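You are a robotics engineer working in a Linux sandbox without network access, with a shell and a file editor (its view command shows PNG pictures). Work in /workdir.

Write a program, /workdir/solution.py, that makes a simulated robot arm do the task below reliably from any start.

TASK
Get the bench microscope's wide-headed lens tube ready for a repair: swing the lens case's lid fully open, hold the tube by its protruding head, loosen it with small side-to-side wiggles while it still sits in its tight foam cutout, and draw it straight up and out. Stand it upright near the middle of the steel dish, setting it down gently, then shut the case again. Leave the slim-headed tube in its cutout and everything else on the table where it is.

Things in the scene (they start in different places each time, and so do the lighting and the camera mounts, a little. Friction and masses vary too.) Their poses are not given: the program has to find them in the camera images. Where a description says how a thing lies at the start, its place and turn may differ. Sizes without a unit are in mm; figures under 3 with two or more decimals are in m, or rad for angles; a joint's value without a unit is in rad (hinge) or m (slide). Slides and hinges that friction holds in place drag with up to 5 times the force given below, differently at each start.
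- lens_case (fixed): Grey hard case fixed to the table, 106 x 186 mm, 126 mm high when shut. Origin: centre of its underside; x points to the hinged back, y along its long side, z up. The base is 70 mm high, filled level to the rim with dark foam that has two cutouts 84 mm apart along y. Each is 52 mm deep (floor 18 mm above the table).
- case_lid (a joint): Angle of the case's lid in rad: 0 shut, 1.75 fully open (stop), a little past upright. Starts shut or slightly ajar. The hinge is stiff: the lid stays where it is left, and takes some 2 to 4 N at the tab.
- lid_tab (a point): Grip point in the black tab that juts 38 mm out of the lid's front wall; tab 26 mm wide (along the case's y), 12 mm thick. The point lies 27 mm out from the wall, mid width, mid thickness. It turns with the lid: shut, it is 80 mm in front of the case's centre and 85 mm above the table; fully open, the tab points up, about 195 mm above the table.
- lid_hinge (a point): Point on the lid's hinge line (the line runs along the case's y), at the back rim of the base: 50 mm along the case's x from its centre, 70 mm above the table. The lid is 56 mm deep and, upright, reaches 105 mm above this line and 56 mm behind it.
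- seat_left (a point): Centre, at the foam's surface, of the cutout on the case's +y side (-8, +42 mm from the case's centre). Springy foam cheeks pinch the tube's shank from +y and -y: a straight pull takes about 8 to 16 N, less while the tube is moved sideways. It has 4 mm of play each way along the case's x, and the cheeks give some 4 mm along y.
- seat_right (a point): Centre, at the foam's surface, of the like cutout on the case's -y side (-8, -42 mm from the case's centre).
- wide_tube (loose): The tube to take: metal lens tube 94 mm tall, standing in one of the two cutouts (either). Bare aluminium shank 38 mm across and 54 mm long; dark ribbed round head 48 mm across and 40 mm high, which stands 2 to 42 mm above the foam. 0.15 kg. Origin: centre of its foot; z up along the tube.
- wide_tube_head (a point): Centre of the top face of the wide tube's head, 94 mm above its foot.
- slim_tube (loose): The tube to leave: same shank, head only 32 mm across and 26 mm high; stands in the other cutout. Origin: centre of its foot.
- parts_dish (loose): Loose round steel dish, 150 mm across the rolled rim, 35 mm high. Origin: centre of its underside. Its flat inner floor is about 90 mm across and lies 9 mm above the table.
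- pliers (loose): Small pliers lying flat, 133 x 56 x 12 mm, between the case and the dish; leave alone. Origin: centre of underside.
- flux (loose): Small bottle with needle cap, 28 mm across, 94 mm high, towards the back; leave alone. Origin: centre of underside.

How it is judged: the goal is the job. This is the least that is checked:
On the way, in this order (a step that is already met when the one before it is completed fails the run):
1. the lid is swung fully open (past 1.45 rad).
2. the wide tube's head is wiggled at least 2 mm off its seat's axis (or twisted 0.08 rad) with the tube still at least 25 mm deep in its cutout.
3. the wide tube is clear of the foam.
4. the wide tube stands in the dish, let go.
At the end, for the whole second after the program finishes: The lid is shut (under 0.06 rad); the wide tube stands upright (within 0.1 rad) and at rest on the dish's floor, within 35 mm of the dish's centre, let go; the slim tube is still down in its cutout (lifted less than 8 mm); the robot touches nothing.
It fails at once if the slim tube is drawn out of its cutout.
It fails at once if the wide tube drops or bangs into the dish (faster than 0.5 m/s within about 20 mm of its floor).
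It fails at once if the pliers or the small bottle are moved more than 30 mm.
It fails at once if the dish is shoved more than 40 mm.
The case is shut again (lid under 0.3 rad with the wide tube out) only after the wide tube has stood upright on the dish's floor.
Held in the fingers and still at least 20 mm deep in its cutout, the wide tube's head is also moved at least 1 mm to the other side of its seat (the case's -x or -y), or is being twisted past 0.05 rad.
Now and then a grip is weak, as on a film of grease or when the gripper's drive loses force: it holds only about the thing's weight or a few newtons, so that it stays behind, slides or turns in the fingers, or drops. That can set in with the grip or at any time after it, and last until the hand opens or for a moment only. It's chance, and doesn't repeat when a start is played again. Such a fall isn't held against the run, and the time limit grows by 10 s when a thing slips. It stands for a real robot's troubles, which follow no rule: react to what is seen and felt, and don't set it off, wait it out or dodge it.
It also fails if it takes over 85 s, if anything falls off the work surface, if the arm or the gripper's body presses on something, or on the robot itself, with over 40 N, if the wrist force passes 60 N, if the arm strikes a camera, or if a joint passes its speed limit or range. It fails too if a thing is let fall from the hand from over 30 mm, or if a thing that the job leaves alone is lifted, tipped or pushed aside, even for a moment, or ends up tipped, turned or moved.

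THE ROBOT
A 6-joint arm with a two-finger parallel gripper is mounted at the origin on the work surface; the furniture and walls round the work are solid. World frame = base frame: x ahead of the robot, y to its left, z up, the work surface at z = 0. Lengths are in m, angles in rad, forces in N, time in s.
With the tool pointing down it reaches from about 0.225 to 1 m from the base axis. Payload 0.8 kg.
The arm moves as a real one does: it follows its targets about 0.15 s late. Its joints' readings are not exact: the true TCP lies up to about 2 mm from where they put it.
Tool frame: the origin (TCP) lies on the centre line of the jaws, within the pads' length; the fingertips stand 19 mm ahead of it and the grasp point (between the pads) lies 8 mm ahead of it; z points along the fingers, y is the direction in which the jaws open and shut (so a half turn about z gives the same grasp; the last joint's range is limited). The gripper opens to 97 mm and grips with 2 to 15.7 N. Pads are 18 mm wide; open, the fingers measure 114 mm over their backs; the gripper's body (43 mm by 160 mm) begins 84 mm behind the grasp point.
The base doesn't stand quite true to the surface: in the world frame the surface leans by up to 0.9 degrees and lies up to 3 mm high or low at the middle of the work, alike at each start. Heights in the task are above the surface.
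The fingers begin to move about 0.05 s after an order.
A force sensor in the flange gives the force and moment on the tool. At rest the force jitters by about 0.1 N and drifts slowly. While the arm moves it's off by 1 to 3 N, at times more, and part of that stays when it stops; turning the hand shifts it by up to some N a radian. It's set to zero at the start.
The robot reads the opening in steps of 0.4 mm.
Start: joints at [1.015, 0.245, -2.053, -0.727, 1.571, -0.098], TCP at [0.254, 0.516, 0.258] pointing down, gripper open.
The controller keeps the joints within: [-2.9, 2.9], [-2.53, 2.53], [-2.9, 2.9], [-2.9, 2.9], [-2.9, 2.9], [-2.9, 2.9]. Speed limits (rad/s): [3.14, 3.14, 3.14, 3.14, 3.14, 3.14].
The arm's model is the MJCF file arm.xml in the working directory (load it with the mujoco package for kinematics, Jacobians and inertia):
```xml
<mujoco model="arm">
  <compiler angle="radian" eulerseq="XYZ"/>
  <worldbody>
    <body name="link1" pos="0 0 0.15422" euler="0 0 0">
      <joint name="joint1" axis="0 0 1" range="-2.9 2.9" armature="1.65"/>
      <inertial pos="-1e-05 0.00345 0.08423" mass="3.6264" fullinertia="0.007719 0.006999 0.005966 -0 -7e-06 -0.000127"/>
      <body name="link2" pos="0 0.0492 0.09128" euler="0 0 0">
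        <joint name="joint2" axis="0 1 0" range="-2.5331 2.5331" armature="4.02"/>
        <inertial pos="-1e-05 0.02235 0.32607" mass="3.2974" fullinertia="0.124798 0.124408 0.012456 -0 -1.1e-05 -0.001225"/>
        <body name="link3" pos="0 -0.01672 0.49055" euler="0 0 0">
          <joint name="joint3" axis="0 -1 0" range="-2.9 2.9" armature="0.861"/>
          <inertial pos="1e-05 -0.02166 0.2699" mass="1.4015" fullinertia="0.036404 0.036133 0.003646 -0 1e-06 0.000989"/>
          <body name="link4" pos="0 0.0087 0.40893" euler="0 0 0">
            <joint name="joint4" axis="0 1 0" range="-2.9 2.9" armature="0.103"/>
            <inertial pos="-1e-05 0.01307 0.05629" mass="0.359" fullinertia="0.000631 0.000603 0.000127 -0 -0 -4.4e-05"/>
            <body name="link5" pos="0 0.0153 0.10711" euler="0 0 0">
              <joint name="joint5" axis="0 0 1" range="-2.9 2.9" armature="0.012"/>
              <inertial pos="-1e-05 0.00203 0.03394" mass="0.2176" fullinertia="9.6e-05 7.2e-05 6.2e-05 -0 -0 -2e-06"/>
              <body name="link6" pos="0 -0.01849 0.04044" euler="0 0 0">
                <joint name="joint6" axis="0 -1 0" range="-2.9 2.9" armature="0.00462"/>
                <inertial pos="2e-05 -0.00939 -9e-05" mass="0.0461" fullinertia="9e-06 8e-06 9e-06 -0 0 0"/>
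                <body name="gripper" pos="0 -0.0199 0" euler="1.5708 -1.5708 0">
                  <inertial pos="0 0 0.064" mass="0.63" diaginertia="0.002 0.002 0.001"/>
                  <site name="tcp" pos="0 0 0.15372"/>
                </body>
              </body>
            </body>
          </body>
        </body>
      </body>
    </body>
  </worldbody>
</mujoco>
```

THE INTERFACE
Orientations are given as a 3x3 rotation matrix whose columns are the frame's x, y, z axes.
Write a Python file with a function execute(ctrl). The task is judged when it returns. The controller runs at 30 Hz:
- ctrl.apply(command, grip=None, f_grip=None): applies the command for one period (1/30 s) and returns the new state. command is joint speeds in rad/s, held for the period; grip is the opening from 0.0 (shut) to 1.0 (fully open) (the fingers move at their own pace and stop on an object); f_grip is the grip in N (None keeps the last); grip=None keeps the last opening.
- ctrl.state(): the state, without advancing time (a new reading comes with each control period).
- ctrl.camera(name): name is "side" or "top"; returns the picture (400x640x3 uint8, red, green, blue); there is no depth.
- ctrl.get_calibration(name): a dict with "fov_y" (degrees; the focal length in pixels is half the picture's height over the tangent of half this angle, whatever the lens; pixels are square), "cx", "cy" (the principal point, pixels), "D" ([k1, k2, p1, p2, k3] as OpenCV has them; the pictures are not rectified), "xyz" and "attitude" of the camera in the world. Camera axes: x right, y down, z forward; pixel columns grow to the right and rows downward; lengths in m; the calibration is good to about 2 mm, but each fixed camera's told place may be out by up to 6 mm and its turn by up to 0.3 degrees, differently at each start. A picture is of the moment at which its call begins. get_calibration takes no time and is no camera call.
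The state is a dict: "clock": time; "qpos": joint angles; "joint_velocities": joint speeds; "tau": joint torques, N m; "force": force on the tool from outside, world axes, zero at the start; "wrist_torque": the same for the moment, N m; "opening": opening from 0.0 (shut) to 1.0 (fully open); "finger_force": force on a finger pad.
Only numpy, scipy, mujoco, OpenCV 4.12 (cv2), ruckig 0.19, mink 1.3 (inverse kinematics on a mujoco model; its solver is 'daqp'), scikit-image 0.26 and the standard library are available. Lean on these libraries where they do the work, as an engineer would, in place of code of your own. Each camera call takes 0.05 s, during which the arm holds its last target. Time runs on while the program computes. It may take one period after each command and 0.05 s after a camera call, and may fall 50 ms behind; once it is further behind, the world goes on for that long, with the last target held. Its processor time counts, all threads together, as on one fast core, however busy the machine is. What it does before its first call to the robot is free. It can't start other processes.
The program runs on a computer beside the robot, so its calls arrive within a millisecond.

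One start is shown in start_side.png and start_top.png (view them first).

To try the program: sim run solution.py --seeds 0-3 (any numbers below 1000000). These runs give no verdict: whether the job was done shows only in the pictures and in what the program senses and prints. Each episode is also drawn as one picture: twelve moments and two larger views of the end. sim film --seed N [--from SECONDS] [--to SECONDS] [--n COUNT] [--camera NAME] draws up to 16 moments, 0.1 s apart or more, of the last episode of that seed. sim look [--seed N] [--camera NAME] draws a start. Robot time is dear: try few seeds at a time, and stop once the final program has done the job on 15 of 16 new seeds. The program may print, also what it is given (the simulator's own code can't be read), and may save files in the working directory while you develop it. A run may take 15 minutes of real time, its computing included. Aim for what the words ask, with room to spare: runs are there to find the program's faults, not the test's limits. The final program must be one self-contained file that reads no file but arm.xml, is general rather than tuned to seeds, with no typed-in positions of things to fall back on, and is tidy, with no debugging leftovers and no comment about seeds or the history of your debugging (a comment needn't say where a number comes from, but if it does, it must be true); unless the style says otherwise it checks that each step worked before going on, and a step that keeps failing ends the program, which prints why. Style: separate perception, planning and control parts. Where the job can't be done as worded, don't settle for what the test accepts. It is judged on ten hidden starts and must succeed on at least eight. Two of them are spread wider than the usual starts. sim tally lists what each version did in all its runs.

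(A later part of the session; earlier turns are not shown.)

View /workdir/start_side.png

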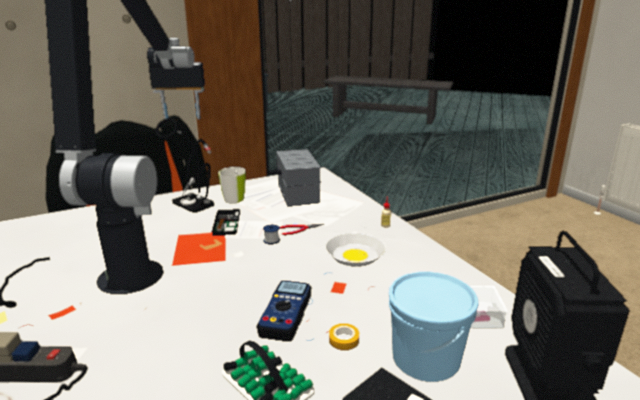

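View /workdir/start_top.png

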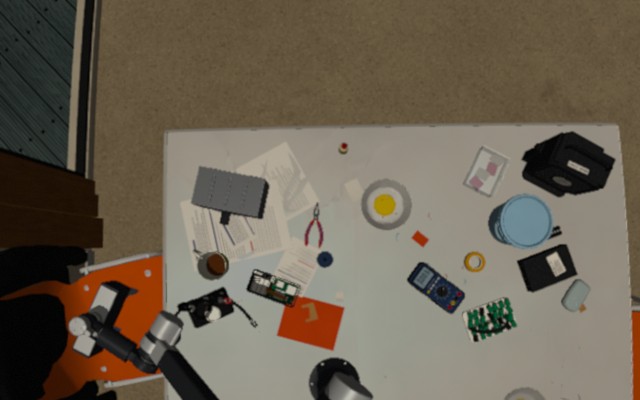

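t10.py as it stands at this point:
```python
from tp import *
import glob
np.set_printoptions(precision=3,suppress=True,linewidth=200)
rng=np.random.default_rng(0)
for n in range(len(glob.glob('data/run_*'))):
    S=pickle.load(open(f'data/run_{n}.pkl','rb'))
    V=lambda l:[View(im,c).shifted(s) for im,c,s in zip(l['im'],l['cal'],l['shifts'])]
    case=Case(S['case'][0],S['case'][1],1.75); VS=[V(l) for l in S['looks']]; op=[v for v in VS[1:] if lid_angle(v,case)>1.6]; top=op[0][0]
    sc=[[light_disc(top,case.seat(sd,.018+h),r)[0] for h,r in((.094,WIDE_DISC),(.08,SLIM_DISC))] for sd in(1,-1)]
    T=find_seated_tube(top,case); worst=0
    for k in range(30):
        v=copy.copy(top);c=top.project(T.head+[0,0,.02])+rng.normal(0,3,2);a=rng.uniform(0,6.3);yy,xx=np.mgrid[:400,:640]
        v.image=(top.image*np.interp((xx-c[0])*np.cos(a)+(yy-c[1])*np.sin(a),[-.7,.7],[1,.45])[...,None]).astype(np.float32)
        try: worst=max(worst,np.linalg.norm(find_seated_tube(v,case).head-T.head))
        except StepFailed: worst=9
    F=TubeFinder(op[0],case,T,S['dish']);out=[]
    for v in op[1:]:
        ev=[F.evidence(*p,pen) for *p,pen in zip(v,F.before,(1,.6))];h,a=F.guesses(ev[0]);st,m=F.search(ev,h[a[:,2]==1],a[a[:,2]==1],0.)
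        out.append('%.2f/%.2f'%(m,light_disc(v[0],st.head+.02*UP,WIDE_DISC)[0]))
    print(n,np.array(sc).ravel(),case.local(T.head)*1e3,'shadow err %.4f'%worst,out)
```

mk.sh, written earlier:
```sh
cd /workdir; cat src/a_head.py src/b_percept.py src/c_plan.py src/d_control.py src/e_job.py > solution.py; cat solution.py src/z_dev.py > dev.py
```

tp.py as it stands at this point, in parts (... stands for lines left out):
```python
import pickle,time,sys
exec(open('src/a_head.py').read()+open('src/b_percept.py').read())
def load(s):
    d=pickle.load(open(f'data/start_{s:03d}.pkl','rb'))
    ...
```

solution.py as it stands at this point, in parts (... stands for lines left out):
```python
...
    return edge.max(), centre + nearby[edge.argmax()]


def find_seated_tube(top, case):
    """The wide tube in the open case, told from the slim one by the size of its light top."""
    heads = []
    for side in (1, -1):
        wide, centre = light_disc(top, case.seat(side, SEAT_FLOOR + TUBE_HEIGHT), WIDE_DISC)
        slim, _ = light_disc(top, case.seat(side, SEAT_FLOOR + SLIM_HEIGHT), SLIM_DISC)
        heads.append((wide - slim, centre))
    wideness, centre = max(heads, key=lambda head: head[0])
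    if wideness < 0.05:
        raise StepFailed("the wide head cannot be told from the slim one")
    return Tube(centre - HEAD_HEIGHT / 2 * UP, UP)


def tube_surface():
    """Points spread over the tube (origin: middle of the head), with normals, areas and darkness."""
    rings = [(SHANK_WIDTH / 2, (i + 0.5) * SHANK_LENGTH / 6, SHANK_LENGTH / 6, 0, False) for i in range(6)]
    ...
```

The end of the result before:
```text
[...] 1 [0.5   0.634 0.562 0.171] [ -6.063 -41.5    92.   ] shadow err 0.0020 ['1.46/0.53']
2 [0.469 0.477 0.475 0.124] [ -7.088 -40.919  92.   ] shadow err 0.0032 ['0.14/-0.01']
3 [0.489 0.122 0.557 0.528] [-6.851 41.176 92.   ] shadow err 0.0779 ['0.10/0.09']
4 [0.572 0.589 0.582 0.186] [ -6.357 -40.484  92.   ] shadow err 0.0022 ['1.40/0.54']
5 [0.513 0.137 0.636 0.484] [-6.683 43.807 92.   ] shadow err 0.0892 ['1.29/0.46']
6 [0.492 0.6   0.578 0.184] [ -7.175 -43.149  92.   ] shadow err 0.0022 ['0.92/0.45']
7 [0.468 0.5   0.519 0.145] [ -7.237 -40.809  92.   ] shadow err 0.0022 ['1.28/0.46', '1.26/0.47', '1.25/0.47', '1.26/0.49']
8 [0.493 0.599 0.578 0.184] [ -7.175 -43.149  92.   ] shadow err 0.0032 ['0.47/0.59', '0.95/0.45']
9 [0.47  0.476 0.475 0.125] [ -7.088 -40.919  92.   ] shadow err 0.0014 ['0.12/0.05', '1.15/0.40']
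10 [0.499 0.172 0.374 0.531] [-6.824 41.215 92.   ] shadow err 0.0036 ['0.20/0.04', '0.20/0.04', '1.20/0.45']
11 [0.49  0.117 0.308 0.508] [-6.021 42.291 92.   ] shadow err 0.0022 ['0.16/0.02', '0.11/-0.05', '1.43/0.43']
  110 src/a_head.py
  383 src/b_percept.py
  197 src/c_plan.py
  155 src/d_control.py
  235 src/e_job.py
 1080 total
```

```bash
cd /workdir; python - <<'E'
s=open('src/b_percept.py').read()
i=s.index("def find_seated_tube"); j=s.index("def tube_surface")
s=s[:i]+'''def find_seated_tube(top, case):
    """The wide tube in the open case: the one whose head does not show the slim one's small disc."""
    left, right = (light_disc(top, case.seat(side, SEAT_FLOOR + SLIM_HEIGHT), SLIM_DISC)[0] for side in (1, -1))
    if abs(left - right) < 0.08:
        raise StepFailed("the wide head cannot be told from the slim one")
    _, centre = light_disc(top, case.seat(np.sign(right - left), SEAT_FLOOR + TUBE_HEIGHT), WIDE_DISC)
    return Tube(centre - HEAD_HEIGHT / 2 * UP, UP)


'''+s[j:]
open('src/b_percept.py','w').write(s)
E
python t10.py | cut -c1-85; sh mk.sh; sed -n '1,500p' solution.py
```

```bash
cd /workdir; sed -n '500,1100p' solution.py
```

```text
0 [0.515 0.101 0.564 0.508] [-8.045 41.001 92.   ] shadow err 0.0050 ['1.20/0.39']
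1 [0.5   0.634 0.562 0.171] [ -6.063 -41.5    92.   ] shadow err 0.0020 ['1.46/0.53']
2 [0.469 0.477 0.475 0.124] [ -7.088 -40.919  92.   ] shadow err 0.0032 ['0.14/-0.01'
3 [0.489 0.122 0.557 0.528] [-6.851 41.176 92.   ] shadow err 9.0000 ['0.10/0.09']
4 [0.572 0.589 0.582 0.186] [ -6.357 -40.484  92.   ] shadow err 0.0022 ['1.40/0.54']
5 [0.513 0.137 0.636 0.484] [-6.683 43.807 92.   ] shadow err 0.0041 ['1.29/0.46']
6 [0.492 0.6   0.578 0.184] [ -7.175 -43.149  92.   ] shadow err 0.0022 ['0.92/0.45']
7 [0.468 0.5   0.519 0.145] [ -7.237 -40.809  92.   ] shadow err 9.0000 ['1.28/0.46',
8 [0.493 0.599 0.578 0.184] [ -7.175 -43.149  92.   ] shadow err 0.0032 ['0.47/0.59',
9 [0.47  0.476 0.475 0.125] [ -7.088 -40.919  92.   ] shadow err 0.0014 ['0.12/0.05',
10 [0.499 0.172 0.374 0.531] [-6.824 41.215 92.   ] shadow err 0.0036 ['0.20/0.04', '
11 [0.49  0.117 0.308 0.508] [-6.021 42.291 92.   ] shadow err 0.0022 ['0.16/0.02', '
"""Take the wide lens tube out of its case, stand it in the dish and shut the case.

Perception fits the known shapes to the two cameras' pictures, planning turns the
fitted poses into hand poses, control moves the hand by position and by feel, and
the job at the end of the file runs the steps and checks each of them.
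"""
import copy
import itertools
from dataclasses import dataclass, replace

import cv2
import mink
import mujoco
import numpy as np
import ruckig
from scipy import ndimage, optimize

# ------------------------------------------------------------------ shapes (m, rad)

HINGE = np.array([0.050, 0.0, 0.070])
LID_STOP = 1.75
# Boxes as (low corner, high corner) in the case's frame, with the lid shut.
BASE_BOX = np.array([[-0.050, -0.090, 0.000], [0.050, 0.090, 0.070]])
LID_BOX = np.array([[-0.053, -0.093, 0.070], [0.053, 0.093, 0.126]])
TAB_BOX = np.array([[-0.091, -0.013, 0.079], [-0.053, 0.013, 0.091]])
TAB_WIDTH = 0.026
SEAT_X, SEAT_Y, SEAT_FLOOR, FOAM_TOP = -0.008, 0.042, 0.018, 0.070
TUBE_HEIGHT, HEAD_HEIGHT, HEAD_WIDTH, SHANK_WIDTH = 0.094, 0.040, 0.048, 0.038
SHANK_LENGTH = TUBE_HEIGHT - HEAD_HEIGHT
HEAD_MIDDLE = TUBE_HEIGHT - HEAD_HEIGHT / 2
SLIM_HEIGHT = 0.080
WIDE_DISC, SLIM_DISC = 0.018, 0.012   # radii of the light discs on top of the two heads
DISH_RADIUS, DISH_HEIGHT, DISH_FLOOR = 0.075, 0.035, 0.009
UP = np.array([0.0, 0.0, 1.0])


class StepFailed(Exception):
    """A step cannot be completed; the text says why."""


class TryAgain(Exception):
    """One attempt at a step went wrong in a way that a fresh look and grip can mend."""


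def rot_z(angle):
    c, s = np.cos(angle), np.sin(angle)
    return np.array([[c, -s, 0.0], [s, c, 0.0], [0.0, 0.0, 1.0]])


def rot_y(angle):
    c, s = np.cos(angle), np.sin(angle)
    return np.array([[c, 0.0, s], [0.0, 1.0, 0.0], [-s, 0.0, c]])


@dataclass(frozen=True)
class Case:
    """Pose of the case and angle of its lid."""
    origin: np.ndarray
    yaw: float
    lid: float

    @property
    def axes(self):
        return rot_z(self.yaw)

    def world(self, points):
        return self.origin + np.asarray(points) @ self.axes.T

    def local(self, points):
        return (np.asarray(points) - self.origin) @ self.axes

    def on_lid(self, points, lid=None):
        """World places of points fixed to the lid (given as they lie when it is shut)."""
        turn = rot_y(self.lid if lid is None else lid)
        return self.world(HINGE + (np.asarray(points) - HINGE) @ turn.T)

    def seat(self, side, height):
        return self.world([SEAT_X, side * SEAT_Y, height])

    def in_box_frames(self, points):
        """Each of the case's boxes, with world points as they lie relative to it."""
        local = self.local(points)
        with_lid = HINGE + (local - HINGE) @ rot_y(self.lid)
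        return (BASE_BOX, local), (LID_BOX, with_lid), (TAB_BOX, with_lid)

    def depth_in_foam(self, tube):
        """How deep a tube stands in a cutout; zero if it is anywhere else."""
        x, y, z = self.local(tube.foot)
        in_cutout = tube.upright and np.hypot(x - SEAT_X, abs(y) - SEAT_Y) < 0.02
        return float(np.clip(FOAM_TOP - z, 0, FOAM_TOP - SEAT_FLOOR)) if in_cutout else 0.0


@dataclass(frozen=True)
class Tube:
    """Middle of the wide tube's head, and the unit vector from its foot to its head."""
    head: np.ndarray
    axis: np.ndarray

    @property
    def foot(self):
        return self.head - HEAD_MIDDLE * self.axis

    @property
    def lean(self):
        return np.arccos(np.clip(self.axis[2], -1, 1))

    @property
    def upright(self):
        return self.lean < 0.01


# ----------------------------------------------------------------------- perception

class View:
    """One picture with its camera's geometry."""

    def __init__(self, picture, calibration):
        self.image = np.asarray(picture, np.float32)
        self.place = np.asarray(calibration["xyz"], float)
        self.attitude = np.asarray(calibration["attitude"], float)
        self.distortion = np.asarray(calibration["D"], float)
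        self.focal = self.image.shape[0] / 2 / np.tan(np.radians(calibration["fov_y"]) / 2)
        self.matrix = np.array([[self.focal, 0, calibration["cx"]],
                                [0, self.focal, calibration["cy"]], [0, 0, 1]])

    def shifted(self, shift):
        """The same view with its principal point moved by some pixels."""
        other = copy.copy(self)
        other.matrix = self.matrix + np.c_[np.zeros((3, 2)), [*shift, 0.0]]
        return other

    def project(self, points):
        """Pixels of an array of world points of any shape."""
        p = (np.asarray(points) - self.place) @ self.attitude
        x, y = p[..., 0] / p[..., 2], p[..., 1] / p[..., 2]
        k1, k2, p1, p2, k3 = self.distortion
        r2 = x * x + y * y
        gain = 1 + r2 * (k1 + r2 * (k2 + r2 * k3))
        u = x * gain + 2 * p1 * x * y + p2 * (r2 + 2 * x * x)
        v = y * gain + 2 * p2 * x * y + p1 * (r2 + 2 * y * y)
        return np.stack([u, v], -1) * self.focal + self.matrix[:2, 2]

    def sample(self, pixels):
        """Colours at an (n, m, 2) array of pixels."""
        return cv2.remap(self.image, pixels.astype(np.float32), None, cv2.INTER_LINEAR,
                         borderMode=cv2.BORDER_REPLICATE)


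class PlanMap:
    """A picture redrawn as a plan of the work area at one height (rows: x, columns: y)."""
    CELL = 0.0025
    XS = np.arange(0.15, 0.90, CELL)
    YS = np.arange(-0.60, 0.60, CELL)

    def __init__(self, view, height):
        x, y = np.meshgrid(self.XS, self.YS, indexing="ij")
        self.points = np.stack([x, y, np.full_like(x, height)], -1)
        self.image = view.sample(view.project(self.points))

    def peaks(self, score, count, spacing):
        """Cells of the strongest local maxima of a score map."""
        best = ndimage.maximum_filter(score, int(spacing / self.CELL))
        cells = np.argwhere((score == best) & (score > 0))
        return [tuple(c) for c in cells[np.argsort(-score[tuple(cells.T)])[:count]]]


def box_edges(box, spacing=0.018):
    """Short pieces of a box's twelve edges, as an (n, 2, 3) array of end points."""
    pieces = []
    for axis in range(3):
        others = [a for a in range(3) if a != axis]
        length = box[1, axis] - box[0, axis]
        cuts = np.linspace(box[0, axis] + 0.003, box[1, axis] - 0.003, max(1, round(length / spacing)) + 1)
        for corner in itertools.product((0, 1), repeat=2):
            for ends in zip(cuts, cuts[1:]):
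                piece = np.empty((2, 3))
                piece[:, axis] = ends
                piece[:, others] = box[corner, others]
                pieces.append(piece)
    return np.array(pieces)


BASE_EDGES = box_edges(BASE_BOX)
LID_EDGES = np.concatenate([box_edges(LID_BOX), box_edges(TAB_BOX, 0.010)])


def case_edges(case):
    """World end points of the edge pieces: the base's, then the lid's."""
    return np.concatenate([case.world(BASE_EDGES), case.on_lid(LID_EDGES)])


def hidden_by_case(case, eye, points):
    """Which world points the case's own boxes hide from an eye."""
    hidden = np.zeros(len(points), bool)
    for (box, start), (_, end) in zip(case.in_box_frames(points), case.in_box_frames(eye)):
        inner = box + [[2e-4], [-2e-4]]
        crossings = (inner[:, None] - start) / (end - start + 1e-12)
        enter, leave = crossings.min(0).max(1), crossings.max(0).min(1)
        hidden |= (leave > enter) & (leave > 0)
    return hidden


def edge_profiles(view, pieces, offsets):
    """Contrast across each edge piece at sideways pixel offsets; also its middle and normal."""
    ends = view.project(pieces)
    along = ends[:, 1] - ends[:, 0]
    normal = along[:, ::-1] * [1, -1] / (np.linalg.norm(along, axis=1, keepdims=True) + 1e-9)
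    stations = ends[:, :1] + np.linspace(0.1, 0.9, 4)[:, None] * along[:, None]
    pixels = (stations[:, :, None] + offsets[:, None] * normal[:, None, None]).reshape(len(ends), -1, 2)
    step = view.sample(pixels + 0.7 * normal[:, None]) - view.sample(pixels - 0.7 * normal[:, None])
    step = step.reshape(len(ends), 4, len(offsets), 3).mean(1)
    return np.sqrt((step ** 2).mean(-1)), ends.mean(1), normal


def edge_support(view, case, rows=slice(None)):
    """Share of the case's visible edges that show in the picture."""
    pieces = case_edges(case)[rows]
    pieces = pieces[~hidden_by_case(case, view.place, pieces.mean(1))]
    contrast = edge_profiles(view, pieces, np.array([-0.5, 0.0, 0.5]))[0].max(1)
    return np.mean(contrast ** 2 / (contrast ** 2 + 12.0 ** 2))


def match_edges(view, case, shift, reach):
    """Pair the case's visible edge pieces with the nearest strong edges in the picture."""
    pieces = case_edges(case)
    rows = np.flatnonzero(~hidden_by_case(case, view.place, pieces.mean(1)))
    offsets = np.arange(-reach, reach + 0.01, 0.25)
    contrast, middle, normal = edge_profiles(view.shifted(shift), pieces[rows], offsets)
    crest = (contrast > np.roll(contrast, 1, 1)) & (contrast >= np.roll(contrast, -1, 1)) & (contrast > 5)
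    crest[:, [0, -1]] = False
    merit = crest * np.sqrt(contrast) * np.exp(-(offsets / reach) ** 2)
    found = merit.max(1) > 0
    spots = middle + offsets[merit.argmax(1), None] * normal
    return rows[found], spots[found], normal[found]


def fit_case(top, side, guess):
    """Refine a guess on both pictures, each camera with a pixel shift for its mounting error.
    Returns the case, the shifts and each picture's support."""
    views = (top, side)

    def unpack(p):
        return Case(p[:3].copy(), p[3], p[4]), p[5:].reshape(2, 2)

    def misfit(p, matches):
        case, shifts = unpack(p)
        middles = case_edges(case).mean(1)
        gaps = [((view.project(middles[rows]) + shift - spots) * normal).sum(1)
                for view, shift, (rows, spots, normal) in zip(views, shifts, matches)]
        gaps = np.concatenate(gaps)
        return np.concatenate([gaps / (0.25 + gaps ** 2) ** 0.25, p[5:] / 1.5, [p[2] / 0.003]])

    p = np.r_[guess.origin, guess.yaw, guess.lid, np.zeros(4)]
    for reach in (6, 5, 4, 3, 2, 2):
        case, shifts = unpack(p)
        matches = [match_edges(view, case, shift, reach) for view, shift in zip(views, shifts)]
        p = optimize.least_squares(misfit, p, args=(matches,), method="lm", max_nfev=45).x
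        p[4] = max(p[4], 0.0)
    case, shifts = unpack(p)
    support = [edge_support(view.shifted(shift), case) for view, shift in zip(views, shifts)]
    return case, shifts, support


def case_guesses(top, count=4):
    """Likely poses of the shut case: a plain grey rectangle with a dark tab at one side."""
    plan = PlanMap(top, 0.12)
    grey = np.log(plan.image.mean(-1) + 10)
    tint = np.ptp(plan.image, axis=-1) / (plan.image.mean(-1) + 10)
    slope = np.hypot(cv2.Sobel(grey, -1, 1, 0), cv2.Sobel(grey, -1, 0, 1)) / 8
    edgy = slope / (slope + 0.03)
    span = np.arange(-52, 53) * plan.CELL
    dx, dy = np.meshgrid(span, span, indexing="ij")
    yaws = np.arange(-1.0, 1.01, 0.1)
    scores = []
    for yaw in yaws:
        x = dx * np.cos(yaw) + dy * np.sin(yaw)
        y = np.abs(dy * np.cos(yaw) - dx * np.sin(yaw))

        def mean(image, region):
            return cv2.filter2D(image, -1, (region / region.sum()).astype(np.float32))

        beside_wall = np.abs(x + 0.078) < 0.007
        inside = (np.abs(x) < 0.038) & (y < 0.080)
        outline = np.abs(np.maximum(np.abs(x) - LID_BOX[1, 0], y - LID_BOX[1, 1])) < 0.003
        tab = mean(grey, beside_wall & (np.abs(y - 0.030) < 0.010)) - mean(grey, beside_wall & (y < 0.008))
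        scores.append(0.6 * np.minimum(tab, 0.7) + mean(edgy, outline) - mean(edgy + tint, inside))
    scores = np.array(scores)
    return [Case(plan.points[cell] * [1, 1, 0], yaws[scores[(slice(None), *cell)].argmax()], 0.0)
            for cell in plan.peaks(scores.max(0), count, 0.08)]


def find_case(top, side):
    """The case and the two cameras' pixel shifts."""
    best = None
    for guess in case_guesses(top):
        fits = [fit_case(top, side, replace(guess, lid=lid)) for lid in (0.04, 0.2)]
        best = max(fits + ([best] if best else []), key=lambda fit: sum(fit[2]))
        if min(best[2]) > 0.55:
            break
    case, shifts, support = fit_case(top, side, best[0])
    if support[0] < 0.55 or sum(support) < 1.15:
        raise StepFailed("the case cannot be found")
    return case, shifts


def lid_angle(views, case):
    """The lid's angle that the pictures support best."""
    def support(lid):
        return sum(edge_support(view, replace(case, lid=lid), slice(len(BASE_EDGES), None)) for view in views)

    coarse = max(np.arange(0.0, LID_STOP + 0.02, 0.025), key=support)
    return max(np.clip(coarse + np.linspace(-0.02, 0.02, 9), 0, LID_STOP), key=support)


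def spot_contrast(image, radius, surround):
    """Mean of a plan image within a radius less its mean over a ring (inner, outer radius) round that."""
    cells = int(surround[1] / PlanMap.CELL) + 1
    distance = np.hypot(*np.mgrid[-cells:cells + 1, -cells:cells + 1]) * PlanMap.CELL
    disc, ring = distance < radius, (distance > surround[0]) & (distance < surround[1])
    return cv2.filter2D(image, -1, (disc / disc.sum() - ring / ring.sum()).astype(np.float32))


def circle_edges(centre, radius, count=32):
    angles = np.linspace(0, 2 * np.pi, count + 1)
    points = centre + radius * np.c_[np.cos(angles), np.sin(angles), np.zeros(count + 1)]
    return np.stack([points[:-1], points[1:]], 1)


def find_dish(top):
    """Centre of the dish's floor: a yellow patch inside a round rim of the right size."""
    plan = PlanMap(top, DISH_FLOOR)
    yellow = (plan.image[..., :2].min(-1) - plan.image[..., 2]) / (plan.image.max(-1) + 10)
    score = spot_contrast(yellow, 0.028, (0.038, 0.050))

    def rim_support(centre):
        rim = circle_edges(centre + (DISH_HEIGHT - DISH_FLOOR) * UP, DISH_RADIUS)
        contrast = edge_profiles(top, rim, np.linspace(-1.5, 1.5, 5))[0].max(1)
        return np.mean(contrast / (contrast + 6.0))

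    merits = {cell: score[cell] * rim_support(plan.points[cell]) for cell in plan.peaks(score, 4, 0.08)}
    cell = max(merits, key=merits.get, default=None)
    if cell is None or merits[cell] < 0.08:
        raise StepFailed("the dish cannot be found")
    return plan.points[cell]


def light_disc(top, centre, radius):
    """Look near a point for a level light disc that is dark all round. Returns how marked its
    edge is over most of the way round (a ratio, so a shadow does not matter), and its centre."""
    nearby = np.array([(*xy, 0) for xy in itertools.product(np.linspace(-0.006, 0.006, 13), repeat=2)])
    inside, outside = (top.sample(top.project((centre + nearby)[:, None] + circle_edges(0, r, 24)[:, 0])).mean(-1)
                       for r in (radius - 0.0035, radius + 0.0035))
    edge = np.sort(1 - outside / (inside + 1), axis=1)[:, 2:14].mean(1)
    return edge.max(), centre + nearby[edge.argmax()]


def find_seated_tube(top, case):
    """The wide tube in the open case: the one whose head does not show the slim one's small disc."""
    left, right = (light_disc(top, case.seat(side, SEAT_FLOOR + SLIM_HEIGHT), SLIM_DISC)[0] for side in (1, -1))
    if abs(left - right) < 0.08:
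        raise StepFailed("the wide head cannot be told from the slim one")
    _, centre = light_disc(top, case.seat(np.sign(right - left), SEAT_FLOOR + TUBE_HEIGHT), WIDE_DISC)
    return Tube(centre - HEAD_HEIGHT / 2 * UP, UP)


def tube_surface():
    """Points spread over the tube (origin: middle of the head), with normals, areas and darkness."""
    rings = [(SHANK_WIDTH / 2, (i + 0.5) * SHANK_LENGTH / 6, SHANK_LENGTH / 6, 0, False) for i in range(6)]
    rings += [(HEAD_WIDTH / 2, SHANK_LENGTH + (i + 0.5) * HEAD_HEIGHT / 5, HEAD_HEIGHT / 5, 0, True) for i in range(5)]
    rings += [(0.006, TUBE_HEIGHT, 0.010, 1, False), (0.014, TUBE_HEIGHT, 0.007, 1, False),
              (0.0215, TUBE_HEIGHT, 0.006, 1, True), (0.012, 0.0, 0.015, -1, False)]
    rows = []
    for i, (radius, height, width, facing, dark) in enumerate(rings):
        for angle in (np.arange(14) + i / 2) * 2 * np.pi / 14:
            out = rot_z(angle)[:, 0]
            rows.append((radius * out + (height - HEAD_MIDDLE) * UP, facing * UP if facing else out,
                         2 * np.pi * radius * width / 14, dark))
    return [np.array(column) for column in zip(*rows)]


def unit(vectors):
    return vectors / np.linalg.norm(vectors, axis=-1, keepdims=True)


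class TubeFinder:
    """Finds the wide tube in any attitude, from its dark head, its light shank and top, and
    from what has changed since the pictures in which it still sat in its cutout."""
    POINTS, NORMALS, AREAS, DARK = tube_surface()

    def __init__(self, views, case, seated, dish):
        self.before, self.case, self.seated, self.dish = views, case, seated, dish

    def evidence(self, view, before, penalty):
        """A view whose channels are each pixel's evidence for a light part, for a dark part, and of change.
        `penalty` weighs unchanged pixels against the tube; where it first sat, change says little."""
        colour = view.image / np.percentile(PlanMap(before, 0.0).image, 75, axis=(0, 1))
        grey = colour.mean(-1)
        plain = np.interp(np.ptp(colour, axis=-1) / (grey + 0.1), [0.4, 0.8], [1, 0])
        difference = np.abs(cv2.blur(view.image - before.image, (2, 2))).max(-1)
        change = np.interp(difference, [6, 24], [0, 1])
        outline = cv2.convexHull(np.int32(before.project(self.seated.head + 1.1 * self.POINTS[self.DARK]).round()))
        cv2.fillConvexPoly(change, outline, 0.4)
        suits = [plain * np.interp(grey, [0.35, 0.55], [0, 1]), plain * np.interp(grey, [0.50, 0.72], [1, 0])]
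        maps = [change * (2 * suit - 1) + penalty * (1 - change) * (0.7 * suit - 1) for suit in suits]
        result = copy.copy(view)
        result.image = np.dstack([*maps, change]).astype(np.float32)
        return result

    def merit(self, evidence, heads, axes):
        """Evidence summed over the visible surface for many poses, as a share of the tube's side view."""
        first = unit(np.cross(axes, [0.48, 0.64, 0.6]))
        frames = np.stack([first, np.cross(axes, first), axes], 1)
        points = heads[:, None] + self.POINTS @ frames
        total = np.zeros(len(heads))
        for view in evidence:
            sight = np.einsum("nij,nj->ni", frames, unit(view.place - heads))
            weight = np.maximum(sight @ self.NORMALS.T, 0) * self.AREAS
            climb = (-HEAD_HEIGHT / 2 - self.POINTS[:, 2]) / np.maximum(sight[:, 2:], 1e-6)
            crossing = self.POINTS[:, :2] + climb[..., None] * sight[:, None, :2]
            weight[(climb > 0) & ((crossing ** 2).sum(-1) < (HEAD_WIDTH / 2) ** 2)] = 0
            facing = weight > 0
            weight[facing] *= ~hidden_by_case(self.case, view.place, points[facing])
            values = view.sample(view.project(points))
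            total += (weight * np.where(self.DARK, values[..., 1], values[..., 0])).sum(1)
        return total / (TUBE_HEIGHT * SHANK_WIDTH) - self.unsupported(heads, points) / 0.04

    def unsupported(self, heads, points):
        """How far each pose floats above, or sinks into, whatever could carry it there."""
        on_case = (np.abs(self.case.local(heads)[:, :2]) < LID_BOX[1, :2]).all(1)
        in_dish = np.linalg.norm((heads - self.dish)[:, :2], axis=1) < DISH_RADIUS
        lowest = points[..., 2].min(1)
        highest_rest = np.select([on_case, in_dish], [FOAM_TOP, 2 * DISH_FLOOR], 0.0) + 0.008
        return np.maximum(lowest - highest_rest, 0) + np.maximum(-0.005 - lowest, 0)

    def guesses(self, top):
        """Poses of every attitude and height along the lines of sight to the largest changes."""
        attitudes = [UP, -UP] + [rot_z(turn) @ rot_y(lean) @ UP for lean in (0.7, 1.2, 1.55)
                                 for turn in np.arange(12) * np.pi / 6]
        plan = PlanMap(top, 0.05)
        change = cv2.GaussianBlur(plan.image[..., 2] - 0.15, (0, 0), 0.012 / plan.CELL)
        spots = [plan.points[cell] for cell in plan.peaks(change, 5, 0.03)]
        poses = [(spot + (top.place - spot) * (height - spot[2]) / (top.place - spot)[2] + slide * axis, axis)
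                 for spot in spots for height in (0.028, 0.06, 0.095) for axis in attitudes for slide in (0, 0.035)]
        poses += [(self.seated.head + rise * UP, UP) for rise in np.arange(0, 0.06, 0.01)]
        poses += [(self.dish + HEAD_MIDDLE * UP, UP)]
        return [np.array(column) for column in zip(*poses)]

    def search(self, evidence, heads, axes, turning):
        """Evolve the best of some poses, their axes by steps of `turning`; the best found and its merit."""
        random, brood = np.random.default_rng(0), 130 if turning else 40
        merits = self.merit(evidence, heads, axes)
        for spread in np.geomspace(1.0, 0.06, 14):
            best = np.argsort(-merits)[:3 + int(20 * spread)]
            parents = np.resize(best, brood)
            new_heads = heads[parents] + random.normal(0, 0.008 * spread, (brood, 3))
            new_axes = unit(axes[parents] + random.normal(0, turning * spread, (brood, 3)))
            heads, axes = np.r_[heads[best], new_heads], np.r_[axes[best], new_axes]
            merits = np.r_[merits[best], self.merit(evidence, new_heads, new_axes)]
        return Tube(heads[merits.argmax()], axes[merits.argmax()]), merits.max()

    def find(self, views):
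        """The tube's pose in a pair of pictures (top, side)."""
        # Other things can hide the tube from the side camera, so a miss there counts for less.
        evidence = [self.evidence(*pair, penalty) for *pair, penalty in zip(views, self.before, (1.0, 0.6))]
        heads, axes = self.guesses(evidence[0])
        # Standing is tried first, because a standing tube and its shadow can pass for a lying one.
        standing, merit = self.search(evidence, heads[axes[:, 2] == 1], axes[axes[:, 2] == 1], turning=0.0)
        if merit > 0.05 and light_disc(views[0], standing.head + HEAD_HEIGHT / 2 * UP, WIDE_DISC)[0] > 0.22:
            return standing
        tube, merit = self.search(evidence, heads, axes, turning=0.2)
        if merit < 0.1:
            raise StepFailed("the wide tube cannot be found")
        return standing if tube.lean < 0.4 else tube


class Eyes:
    """Takes pictures with both cameras, corrected by what is known of their mounting errors."""

    def __init__(self, ctrl):
        self.ctrl = ctrl
        self.shifts = np.zeros((2, 2))

    def look(self):
        return [View(self.ctrl.camera(name), self.ctrl.get_calibration(name)).shifted(shift)
                for name, shift in zip(("top", "side"), self.shifts)]

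    def align(self, views, seen, felt):
        """Shift the cameras so that what appeared at one place appears where it was felt."""
        self.shifts = self.shifts + [view.project(seen) - view.project(felt) for view in views]


# ------------------------------------------------------------------------- planning

DT = 1 / 30
GRASP_AHEAD, TIP_AHEAD = 0.008, 0.011   # grasp point ahead of the TCP; fingertips ahead of that
PAD_HALF_WIDTH = 0.009
DOWN = np.diag([1.0, -1.0, -1.0])
TAB_GRIP = np.array([-0.074, 0.0, 0.083])   # in the case's frame, with the lid shut
TRAVEL_HEIGHT = 0.250                   # the fingertips clear the open lid's tab
LOW_CARRY = 0.130 + HEAD_MIDDLE         # a hanging tube clears the slim tube and the bottle
```

```text
LOW_CARRY = 0.130 + HEAD_MIDDLE         # a hanging tube clears the slim tube and the bottle
HIGH_CARRY = 0.230 + HEAD_MIDDLE        # a hanging tube clears the open lid too
OPEN_JAWS = 0.070                       # opening with which the tab and the head are approached


def hand_pose(point, yaw, tilt=0.0):
    """Grasp point, turn about the vertical, and tilt about the jaws' axis (0: pointing down)."""
    return np.r_[point, yaw, tilt]


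def hand_axes(pose):
    return rot_z(pose[3]) @ rot_y(pose[4]) @ DOWN


def moved(pose, shift):
    return pose + np.r_[shift, 0.0, 0.0]


def at_height(pose, height):
    return moved(pose, (height - pose[2]) * UP)


class Kinematics:
    """Between joint angles and hand poses."""

    def __init__(self):
        model = mujoco.MjModel.from_xml_path("arm.xml")
        self.config = mink.Configuration(model)
        self.task = mink.FrameTask("tcp", "site", position_cost=1.0, orientation_cost=0.3)
        self.limits = [mink.ConfigurationLimit(model)]

    def forward(self, q):
        self.config.update(q)
        frame = self.config.get_transform_frame_to_world("tcp", "site")
        axes = frame.rotation().as_matrix()
        turn = axes @ DOWN
        return hand_pose(frame.translation() + GRASP_AHEAD * axes[:, 2],
                         np.arctan2(-turn[0, 1], turn[1, 1]), np.arctan2(-turn[2, 0], turn[2, 2]))

    def inverse(self, pose, q, rounds=3):
        """Joint angles near q for a hand pose, and the error that is left."""
        axes = hand_axes(pose)
        self.task.set_target(mink.SE3.from_rotation_and_translation(
            mink.SO3.from_matrix(axes), pose[:3] - GRASP_AHEAD * axes[:, 2]))
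        self.config.update(q)
        for _ in range(rounds):
            step = mink.solve_ik(self.config, [self.task], 1.0, "daqp", damping=1e-5, limits=self.limits)
            self.config.integrate_inplace(step, 1.0)
        return self.config.q, np.linalg.norm(self.task.compute_error(self.config))

    def comfortable(self, pose, q):
        """Whether a pose is reached with the elbow neither folded nor stretched, off the limits."""
        for waypoint in np.linspace(self.forward(q), pose, 8):
            q, error = self.inverse(waypoint, q)
        return error < 1e-3 and -2.62 < q[2] < -0.65 and np.abs(q).max() < 2.75

    def wrist(self):
        """Places of the three wrist joints in the pose last solved."""
        return np.array([self.config.data.body(f"link{i}").xpos for i in (4, 5, 6)])


def ramp(start, goal, speed, acceleration):
    """Samples, one per period, of a smooth straight move from rest to rest."""
    start, goal = np.atleast_1d(start).astype(float), np.atleast_1d(goal).astype(float)
    request, result = ruckig.InputParameter(len(start)), ruckig.Trajectory(len(start))
    request.current_position, request.target_position = start, goal
    request.max_velocity = np.broadcast_to(speed, start.shape)
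    request.max_acceleration = np.broadcast_to(acceleration, start.shape)
    request.max_jerk = 6 * np.broadcast_to(acceleration, start.shape)
    request.synchronization = ruckig.Synchronization.Phase
    ruckig.Ruckig(len(start)).calculate(request, result)
    times = np.linspace(0, result.duration, int(result.duration / DT) + 2)[1:]
    return [np.array(result.at_time(t)[0]) for t in times]


class LidPath:
    """Hand poses on the tab. The hand leans with the lid as far as the arm comfortably
    can, since a tab that pivots between the pads creeps out of them under load."""

    def __init__(self, case, kinematics, q):
        self.case = case
        self.tilts = [self.most_lean(kinematics, q, 0.0, np.linspace(-0.35, 0.1, 10)),
                      self.most_lean(kinematics, q, LID_STOP, np.linspace(0.8, 0.0, 9))]

    def most_lean(self, kinematics, q, lid, tilts):
        for tilt in tilts:
            pose = hand_pose(self.case.on_lid(TAB_GRIP, lid), self.case.yaw, tilt)
            if kinematics.comfortable(pose, q):
                return tilt
        raise StepFailed("the lid's tab is out of reach")

    def pose(self, lid):
        return hand_pose(self.case.on_lid(TAB_GRIP, lid), self.case.yaw, np.interp(lid, [0, LID_STOP], self.tilts))

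    def directions(self, lid):
        """Unit vectors at the tab: away from the hinge, along the hinge, and towards open."""
        outward = self.case.on_lid(TAB_GRIP, lid) - self.case.world(HINGE)
        outward /= np.linalg.norm(outward)
        along = self.case.axes[:, 1]
        return outward, along, np.cross(along, outward)

    def angle_at(self, point):
        """The lid's angle if the tab's grip point is at this place."""
        now, shut = self.case.local(point) - HINGE, TAB_GRIP - HINGE
        return np.arctan2(now[2], -now[0]) - np.arctan2(shut[2], -shut[0])


def viewing_pose(case):
    """Where the hand hides neither the case nor the dish from the cameras."""
    bearing = np.arctan2(case.origin[1], case.origin[0])
    return hand_pose(rot_z(bearing) @ [0.31, 0.0, TRAVEL_HEIGHT], case.yaw)


def carry_route(case, start, goal):
    """Level waypoints from start to goal (hand poses) that keep a hanging tube off the open lid."""
    ends = case.local(np.array([start[:3], goal[:3]]))
    line = np.linspace(*ends, 50)
    near_lid = (np.abs(line[:, 1]) < LID_BOX[1, 1] + 0.050) & (line[:, 0] > HINGE[0] - 0.045)
    if not near_lid.any():
        return [goal]
    corner = [SEAT_X, np.sign(ends[1, 1]) * (LID_BOX[1, 1] + 0.055), ends[1, 2]]
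    return [hand_pose(case.world(corner), start[3]), goal]


class TubePlanner:
    """Chooses how to take the tube by its head, and the hand pose that then stands it in the dish."""
    # Corners and edges of the open fingers and of the gripper's body, from the grasp point.
    OUTLINE = np.array([*itertools.product((-0.009, 0.009), (-0.044, 0.044), (0.011, -0.02, -0.05)),
                        *itertools.product((-0.022, 0.022), np.linspace(-0.08, 0.08, 5), (-0.084, -0.13))])
    WRIST_RADIUS, CLUTTER_HEIGHT, AMPLE = 0.045, 0.075, 0.025

    def __init__(self, case, dish, kinematics, q):
        self.case, self.dish, self.kinematics, self.q = case, dish, kinematics, q

    def room(self, pose):
        """Least gap from hand to case and from wrist to clutter, at a pose and on the way up from it."""
        if not all(self.kinematics.comfortable(p, self.q) for p in (at_height(pose, HIGH_CARRY), pose)):
            return -np.inf
        wrist = self.kinematics.wrist()
        gaps = [wrist[:, 2].min() - self.WRIST_RADIUS - self.CLUTTER_HEIGHT]
        for points, radius in ((pose[:3] + self.OUTLINE @ hand_axes(pose).T, 0.0), (wrist, self.WRIST_RADIUS)):
            rising = points + np.arange(0, 0.2, 0.02)[:, None, None] * UP
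            gaps += [np.maximum(box[0] - local, local - box[1]).max(-1).min() - radius
                     for box, local in self.case.in_box_frames(rising)]
        return min(gaps)

    def roomiest(self, poses):
        """The first pose with ample room, else the one with most; and that room."""
        best = (poses[0], -np.inf)
        for pose in poses:
            best = max(best, (pose, min(self.room(pose), self.AMPLE)), key=lambda choice: choice[1])
            if best[1] == self.AMPLE:
                break
        return best

    def grasps(self, tube):
        """Hand poses on the head, most wanted first, each with the tilt that leaves the tube upright."""
        if tube.upright:
            turns = (0,) if self.case.depth_in_foam(tube) else (0, 0.5, -0.5, 1.0, -1.0, 1.57)
            return [(hand_pose(tube.head, self.case.yaw + turn), 0.0) for turn in turns]
        heading = np.arctan2(tube.axis[1], tube.axis[0])
        ways = [(heading - np.pi, -tube.lean), (heading + np.pi, -tube.lean), (heading, tube.lean)]
        return [(hand_pose(tube.head + 0.004 * UP, yaw, share * lean), (share - 1) * lean)
                for share in (0.3, 0.45, 0.15, 0.0) for yaw, lean in ways]

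    def placings(self, grasp, tilt):
        """Hand poses at the dish. A leaning hand leans away from the robot and the case, if it can."""
        point = self.dish + HEAD_MIDDLE * UP
        if tilt == 0:
            return [hand_pose(point, grasp[3] + turn) for turn in (0, 0.5, -0.5, 1.0, -1.0)]
        outwards = np.sign(self.case.local(self.dish)[1])
        bearings = np.arctan2(point[1], point[0]) + outwards * np.array([0.1, 0.5, -0.5, 0.9, -0.9, 1.3, -1.3])
        flips = (0.0,) if tilt > 0 else (np.pi, -np.pi)
        return [hand_pose(point, bearing + flip, tilt) for bearing in bearings for flip in flips]

    def plan(self, tube):
        """The grasp and the placing that leave the most room."""
        best, most_room = None, 0.0
        for grasp, tilt in self.grasps(tube):
            room = min(self.room(grasp), self.AMPLE)
            if room > most_room:
                placing, room_at_dish = self.roomiest(self.placings(grasp, tilt))
                if min(room, room_at_dish) > most_room:
                    best, most_room = (grasp, placing), min(room, room_at_dish)
        if best is None:
            raise StepFailed("the wide tube lies where the hand cannot take it and stand it up")
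        return best


# -------------------------------------------------------------------------- control

MAX_OPENING, MAX_GRIP, LIGHT_GRIP = 0.097, 15.7, 5.0
FORCE_LIMIT = 38.0


class ForceGauge:
    """The wrist force without the sensor's bias, which turns with the hand and is learnt in free motion."""

    def __init__(self, axes):
        self.start_axes = axes
        self.normal, self.moment = 0.2 * np.eye(3), np.zeros(3)
        self.bias, self.zero = np.zeros(3), np.zeros(3)

    def learn(self, raw, axes):
        turn = axes - self.start_axes
        self.normal += turn.T @ turn
        self.moment += turn.T @ raw
        self.bias = np.linalg.solve(self.normal, self.moment)

    def read(self, raw, axes):
        return raw - (axes - self.start_axes) @ self.bias - self.zero


class Arm:
    """Streams hand poses to the joints and offers moves that stop or yield by feel."""
    MAX_JOINT_SPEED = 2.0
    # Joint error that just overcomes each joint's friction. When a joint reverses, its target
    # leads by this much; without load the servo soon cancels friction itself and the lead fades.
    FRICTION_LEAD = np.array([3.6, 4.8, 4.2, 2.4, 1.5, 1.8]) * 1e-3
    LEAD_TRAVEL, LEAD_FADE = 0.0008, 0.25
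    YIELD = 0.0007   # m/s for each newton

    def __init__(self, ctrl, kinematics):
        self.ctrl, self.kinematics = ctrl, kinematics
        self.state = ctrl.state()
        self.q = np.array(self.state["qpos"])
        self.sent, self.heading, self.lead = self.q.copy(), np.zeros(6), np.zeros(6)
        self.pose = kinematics.forward(self.q)
        self.target = self.pose.copy()
        self.gauge = ForceGauge(hand_axes(self.pose))
        self.force = np.zeros(3)
        self.jaws, self.grip_force = OPEN_JAWS, MAX_GRIP

    @property
    def opening(self):
        return self.state["opening"] * MAX_OPENING

    def holds(self, width):
        return abs(self.opening - width) < 0.004

    def step(self, target=None):
        """Send one period's command and take the new readings."""
        if target is not None:
            self.target = np.array(target)
        q, error = self.kinematics.inverse(self.target, self.q)
        if error > 0.01:
            raise StepFailed("a hand pose is out of reach")
        heading = np.clip(self.heading + (q - self.q) / self.LEAD_TRAVEL, -1, 1)
        self.lead += (heading - self.heading) * self.FRICTION_LEAD
        if self.state["finger_force"] == 0 or np.linalg.norm(self.force) < 3.0:
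            self.lead *= 1 - DT / self.LEAD_FADE
        self.q, self.heading = q, heading
        speeds = (q + self.lead - self.sent) / DT
        speeds /= max(1.0, np.abs(speeds).max() / self.MAX_JOINT_SPEED)
        self.sent += speeds * DT
        self.state = self.ctrl.apply(speeds, grip=self.jaws / MAX_OPENING, f_grip=self.grip_force)
        self.pose = self.kinematics.forward(self.state["qpos"])
        self.force = self.gauge.read(self.state["force"], hand_axes(self.pose))

    def wait(self, seconds):
        for _ in range(round(seconds / DT)):
            self.step()

    def tare(self):
        """Let the arm settle and take the present force as zero."""
        self.wait(0.2)
        readings = []
        for _ in range(4):
            self.step()
            readings.append(self.force)
        self.gauge.zero += np.mean(readings, 0)
        self.force = self.force - np.mean(readings, 0)

    def halt(self):
        """Pull the target back to where the hand is."""
        self.step(np.r_[self.pose[:3], self.target[3:]])

    def move(self, goal, speed=0.35, watch=None):
        """Straight move. `watch` is called every period and may raise TryAgain to end it."""
        for pose in ramp(self.target, goal, [speed] * 3 + [1.3, 1.1], [1.2] * 3 + [3.5, 3.5]):
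            self.step(pose)
            if np.linalg.norm(self.force) > FORCE_LIMIT:
                self.halt()
                raise StepFailed("the hand ran into something")
            if watch is not None:
                watch()
            if self.jaws > 0 and self.state["finger_force"] == 0:
                self.gauge.learn(self.state["force"], hand_axes(self.pose))

    def approach(self, goal, speed=0.09):
        """Move in among things, giving up at the first unexpected contact."""
        free = self.force

        def watch():
            if np.linalg.norm(self.force - free) > 8.0:
                raise TryAgain("the fingers bumped into something")

        self.move(goal, speed, watch)

    def touch(self, direction, distance, speed, force=3.0):
        """Creep along a direction until something resists; the pose there, or None."""
        self.tare()
        for _ in range(int(distance / speed / DT)):
            self.step(moved(self.target, direction * speed * DT))
            if -self.force @ direction > force:
                contact = self.pose.copy()
                self.halt()
                self.wait(0.1)
                if -self.force @ direction > force / 2:
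                    return contact
        return None

    def give_way(self, *directions):
        """One period's shift that relieves the force along some directions."""
        return sum(d * np.clip(self.force @ d, -25, 25) for d in directions) * self.YIELD * DT

    def grip(self, width):
        """Close on a thing, centring the hand on it by feel, and check its width."""
        self.tare()
        self.jaws, self.grip_force = 0.0, LIGHT_GRIP
        across, calm = hand_axes(self.target)[:, 1], 0
        for _ in range(round(2.5 / DT)):
            before = self.opening
            self.step(moved(self.target, 1.5 * self.give_way(across)))
            settled = abs(self.opening - before) < 2e-4 and abs(self.force @ across) < 1.5
            calm = calm + 1 if settled and (self.state["finger_force"] > 0 or self.opening < 0.002) else 0
            if calm == 4:
                break
        self.grip_force = MAX_GRIP
        self.wait(0.2)
        if not self.holds(width):
            raise TryAgain(f"the fingers closed to {1000 * self.opening:.0f} mm, not {1000 * width:.0f} mm")

    def release(self):
        """Stop pushing and open the fingers."""
        self.halt()
        self.jaws = OPEN_JAWS
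        for _ in range(round(1.0 / DT)):
            self.step()
            if self.opening > OPEN_JAWS - 0.003:
                return
        raise StepFailed("the fingers do not open")


# -------------------------------------------------------------------------- the job

class Job:
    """The steps in order. Each is checked, and tried again from a fresh look if it went wrong."""
    TRIES = 4

    def __init__(self, ctrl, kinematics):
        self.arm, self.eyes, self.kinematics = Arm(ctrl, kinematics), Eyes(ctrl), kinematics
        self.views = self.eyes.look()
        self.case, self.eyes.shifts = find_case(*self.views)
        self.views = self.eyes.look()
        self.dish = find_dish(self.views[0])
        self.case_felt = False
        self.hinge_drag = 0.0

    def run(self):
        self.swing_lid(LID_STOP)
        self.transfer_tube()
        self.swing_lid(0.0)
        self.report("done")

    def report(self, text):
        print(f"{self.arm.state['clock']:5.1f} s  {text}")

    def travel(self, goal, height=TRAVEL_HEIGHT):
        """Go to the point above a pose, clear of everything on the table."""
        if self.arm.target[2] < height - 0.005:
            self.arm.move(at_height(self.arm.target, height))
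        self.arm.move(at_height(goal, height), 0.45)

    def step_back_and_look(self):
        self.travel(viewing_pose(self.case))
        self.arm.wait(0.15)
        self.views = self.eyes.look()

    # The lid

    def swing_lid(self, goal):
        """Bring the lid to one of its two stops."""
        arm = self.arm
        for _ in range(self.TRIES):
            at_stop = False
            try:
                self.grip_tab()
                at_stop = self.turn_lid(goal)
            except TryAgain as trouble:
                self.report(trouble)
            arm.release()
            arm.move(moved(arm.target, -0.035 * hand_axes(arm.target)[:, 2]))
            self.step_back_and_look()
            self.case = replace(self.case, lid=lid_angle(self.views, self.case))
            self.report(f"the lid is seen at {self.case.lid:.2f} rad")
            if abs(self.case.lid - goal) < (0.06 if at_stop else 0.025):
                return
        raise StepFailed("the lid does not " + ("open fully" if goal else "shut"))

    def lid_path(self):
        return LidPath(self.case, self.kinematics, self.arm.q)

    def grip_tab(self):
        """Pinch the tab's sides. The first time, correct the case's place by what the fingers feel."""
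        arm, path, lid = self.arm, self.lid_path(), self.case.lid
        ready = moved(path.pose(lid), (0.0 if self.case_felt else 0.009) * path.directions(lid)[0])
        above = moved(ready, -0.04 * hand_axes(ready)[:, 2])
        # Turning first and tilting afterwards lets the force gauge tell its bias's parts apart.
        self.travel(above if self.case_felt else hand_pose(above[:3], above[3]))
        arm.move(above)
        arm.approach(ready)
        if not self.case_felt:
            self.feel_front_wall()
            arm.move(self.lid_path().pose(lid), 0.05)
        arm.grip(TAB_WIDTH)
        if not self.case_felt:
            self.correct_case(self.case.axes[:, 1] * self.case.local(arm.pose[:3])[1])
            self.case_felt = True

    def feel_front_wall(self):
        """Touch the lid's front wall with the fingers astride the tab."""
        ahead = self.case.axes[:, 0]
        contact = self.arm.touch(ahead, 0.036, 0.014)
        if contact is None:
            raise TryAgain("the case's wall was not felt where it was seen")
        corner = contact[:3] + hand_axes(contact) @ [PAD_HALF_WIDTH, 0.0, TIP_AHEAD]
        inward = self.case.axes @ rot_y(self.case.lid)[:, 0]
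        gap = (corner - self.case.on_lid(LID_BOX[0])) @ inward
        self.correct_case(ahead * gap / (ahead @ inward))

    def correct_case(self, shift):
        """Move the case, and all else that was seen, by an error found by touch."""
        self.eyes.align(self.views, self.case.origin, self.case.origin + shift)
        self.case = replace(self.case, origin=self.case.origin + shift)
        self.dish = self.dish + shift

    def turn_lid(self, goal):
        """Swing the gripped tab about the hinge, yielding across the arc; whether the stop was felt."""
        arm, path, start = self.arm, self.lid_path(), self.case.lid
        sense = 1.0 if goal > 0 else -1.0
        slow_from = goal - sense * min(0.05, abs(goal - start))
        offset = arm.target - path.pose(start)

        def advance(angle):
            nonlocal offset
            outward, along, opening = path.directions(path.angle_at(arm.pose[:3]))
            offset = moved(offset, arm.give_way(outward, along))
            arm.step(path.pose(angle) + offset)
            if not arm.holds(TAB_WIDTH):
                raise TryAgain("the tab slipped out of the fingers")
            if np.linalg.norm(arm.force) > FORCE_LIMIT:
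                raise TryAgain("the lid resists too much")
            return -sense * arm.force @ opening

        drags = [advance(angle) for angle, in ramp(start, slow_from, 0.6, 1.2)]
        self.hinge_drag = max(self.hinge_drag, np.median(drags[-30:]))
        for angle in slow_from + sense * np.arange(0, 0.22, 0.13 * DT):
            if advance(angle) > self.hinge_drag + 7.0:
                return True
        return False

    # The tube

    def transfer_tube(self):
        """Stand the wide tube in the dish, taking it up again from wherever a slip leaves it."""
        tube = find_seated_tube(self.views[0], self.case)
        finder = TubeFinder(self.views, self.case, tube, self.dish)
        for attempt in range(self.TRIES):
            grasp, placing = TubePlanner(self.case, self.dish, self.kinematics, self.arm.q).plan(tube)
            try:
                self.move_tube(grasp, placing, self.case.depth_in_foam(tube), stubborn=attempt > 0)
            except TryAgain as trouble:
                self.report(trouble)
            self.arm.release()
            self.step_back_and_look()
            tube = self.tube_at_rest(finder)
            off_centre = np.linalg.norm((tube.foot - self.dish)[:2])
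            self.report(f"the tube is seen {'upright' if tube.upright else 'lying'}, "
                        f"{1000 * off_centre:.0f} mm from the dish's centre")
            if tube.upright and off_centre < 0.022:
                return
            if off_centre > DISH_RADIUS + TUBE_HEIGHT:   # it may have knocked the dish, and hides none of it
                self.dish = find_dish(self.views[0])
        raise StepFailed("the wide tube does not come to stand in the dish")

    def tube_at_rest(self, finder):
        """The tube's pose; one that has fallen over is watched until it stops rolling."""
        tube = finder.find(self.views)
        for _ in range(0 if tube.upright else 6):
            self.arm.wait(0.1)
            self.views = self.eyes.look()
            before, tube = tube, finder.find(self.views)
            if np.linalg.norm((tube.head - before.head)[:2]) < 0.003:
                break
        return tube

    def move_tube(self, grasp, placing, depth, stubborn):
        """One attempt, for a tube `depth` deep in its cutout; a stubborn one is wiggled most of the way out."""
        arm = self.arm
        if depth > 0:
            arm.move(at_height(grasp, LOW_CARRY))
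        else:
            self.travel(grasp)
        arm.move(moved(grasp, 0.045 * UP))
        arm.approach(grasp)
        arm.grip(HEAD_WIDTH)
        if depth > 0:
            rim = arm.pose[2] + depth
            if depth > 0.025:
                self.wiggle(climb=0.008 if stubborn else 0.003, top=rim - 0.015)
            self.draw_out(rim)
            route = [at_height(arm.target, LOW_CARRY)]
            route += carry_route(self.case, route[0], at_height(placing, LOW_CARRY))
        else:
            route = [at_height(arm.target, HIGH_CARRY), at_height(placing, HIGH_CARRY)]
        for waypoint in route:
            arm.move(waypoint, 0.3, self.check_tube_held)
        self.set_down(placing)

    def check_tube_held(self):
        if not self.arm.holds(HEAD_WIDTH):
            raise TryAgain("the tube slipped out of the fingers")

    def wiggle(self, climb, top):
        """Rock the tube from side to side, then fore and aft, while easing it upwards at `climb` (m/s)
        no further than the hand height `top`. That takes less grip than a straight pull."""
        arm = self.arm
        centre, rest = arm.pose[:3].copy(), arm.target.copy()
        ahead, aside = self.case.axes[:, 0], self.case.axes[:, 1]
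        for axis, senses in ((aside, (1, -1, 1, -1)), (ahead, (1, -1))):
            for sense in senses:
                direction, farthest = sense * axis, -np.inf
                for _ in range(round(1.3 / DT)):
                    rise = climb * UP * (arm.pose[2] < top)
                    arm.step(moved(arm.target, (0.02 * direction + rise) * DT))
                    self.check_tube_held()
                    if (arm.pose[:3] - centre) @ direction > 0.002 or -arm.force @ direction > 22:
                        break
                for _ in range(4):
                    arm.step()
                    slack = (arm.opening - HEAD_WIDTH) / 2
                    farthest = max(farthest, (arm.pose[:3] - centre) @ direction - slack)
                if axis is aside and farthest < 0.002:
                    raise TryAgain("the tube does not follow the wiggle")
            arm.move(at_height(rest, arm.target[2]), 0.03)

    def draw_out(self, rim):
        """Pull straight up until the foot is past the foam, which it is at hand height `rim` if nothing slides."""
        arm, start, slack = self.arm, self.arm.pose[2], 0
        for height, in ramp(arm.target[2], rim + 0.012, 0.045, 0.25):
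            arm.step(at_height(moved(arm.target, arm.give_way(*self.case.axes.T[:2])), height))
            self.check_tube_held()
            if -arm.force[2] > FORCE_LIMIT:
                raise TryAgain("the tube is stuck")
            deep = start + 0.004 < arm.pose[2] < rim - 0.015
            slack = slack + 1 if deep and -arm.force[2] < 5.0 else 0
            if slack * DT > 0.2:
                raise TryAgain("the fingers slide on the head")
        if -arm.force[2] > 6.0:
            arm.move(moved(arm.target, -0.025 * UP), 0.045)   # back in, so that it stands when let go
            raise TryAgain("the tube has slid in the fingers and is still in the foam")

    def set_down(self, placing):
        """Lower the tube until its foot is felt to rest on the dish."""
        arm = self.arm
        arm.move(moved(placing, 0.036 * UP), 0.18, self.check_tube_held)
        if arm.touch(-UP, 0.036 + 0.014, 0.017, force=2.5) is None:
            raise TryAgain("the dish's floor was not felt")


def execute(ctrl):
    kinematics = Kinematics()
    try:
        Job(ctrl, kinematics).run()
    except StepFailed as reason:
        print("Stopped:", reason)
```

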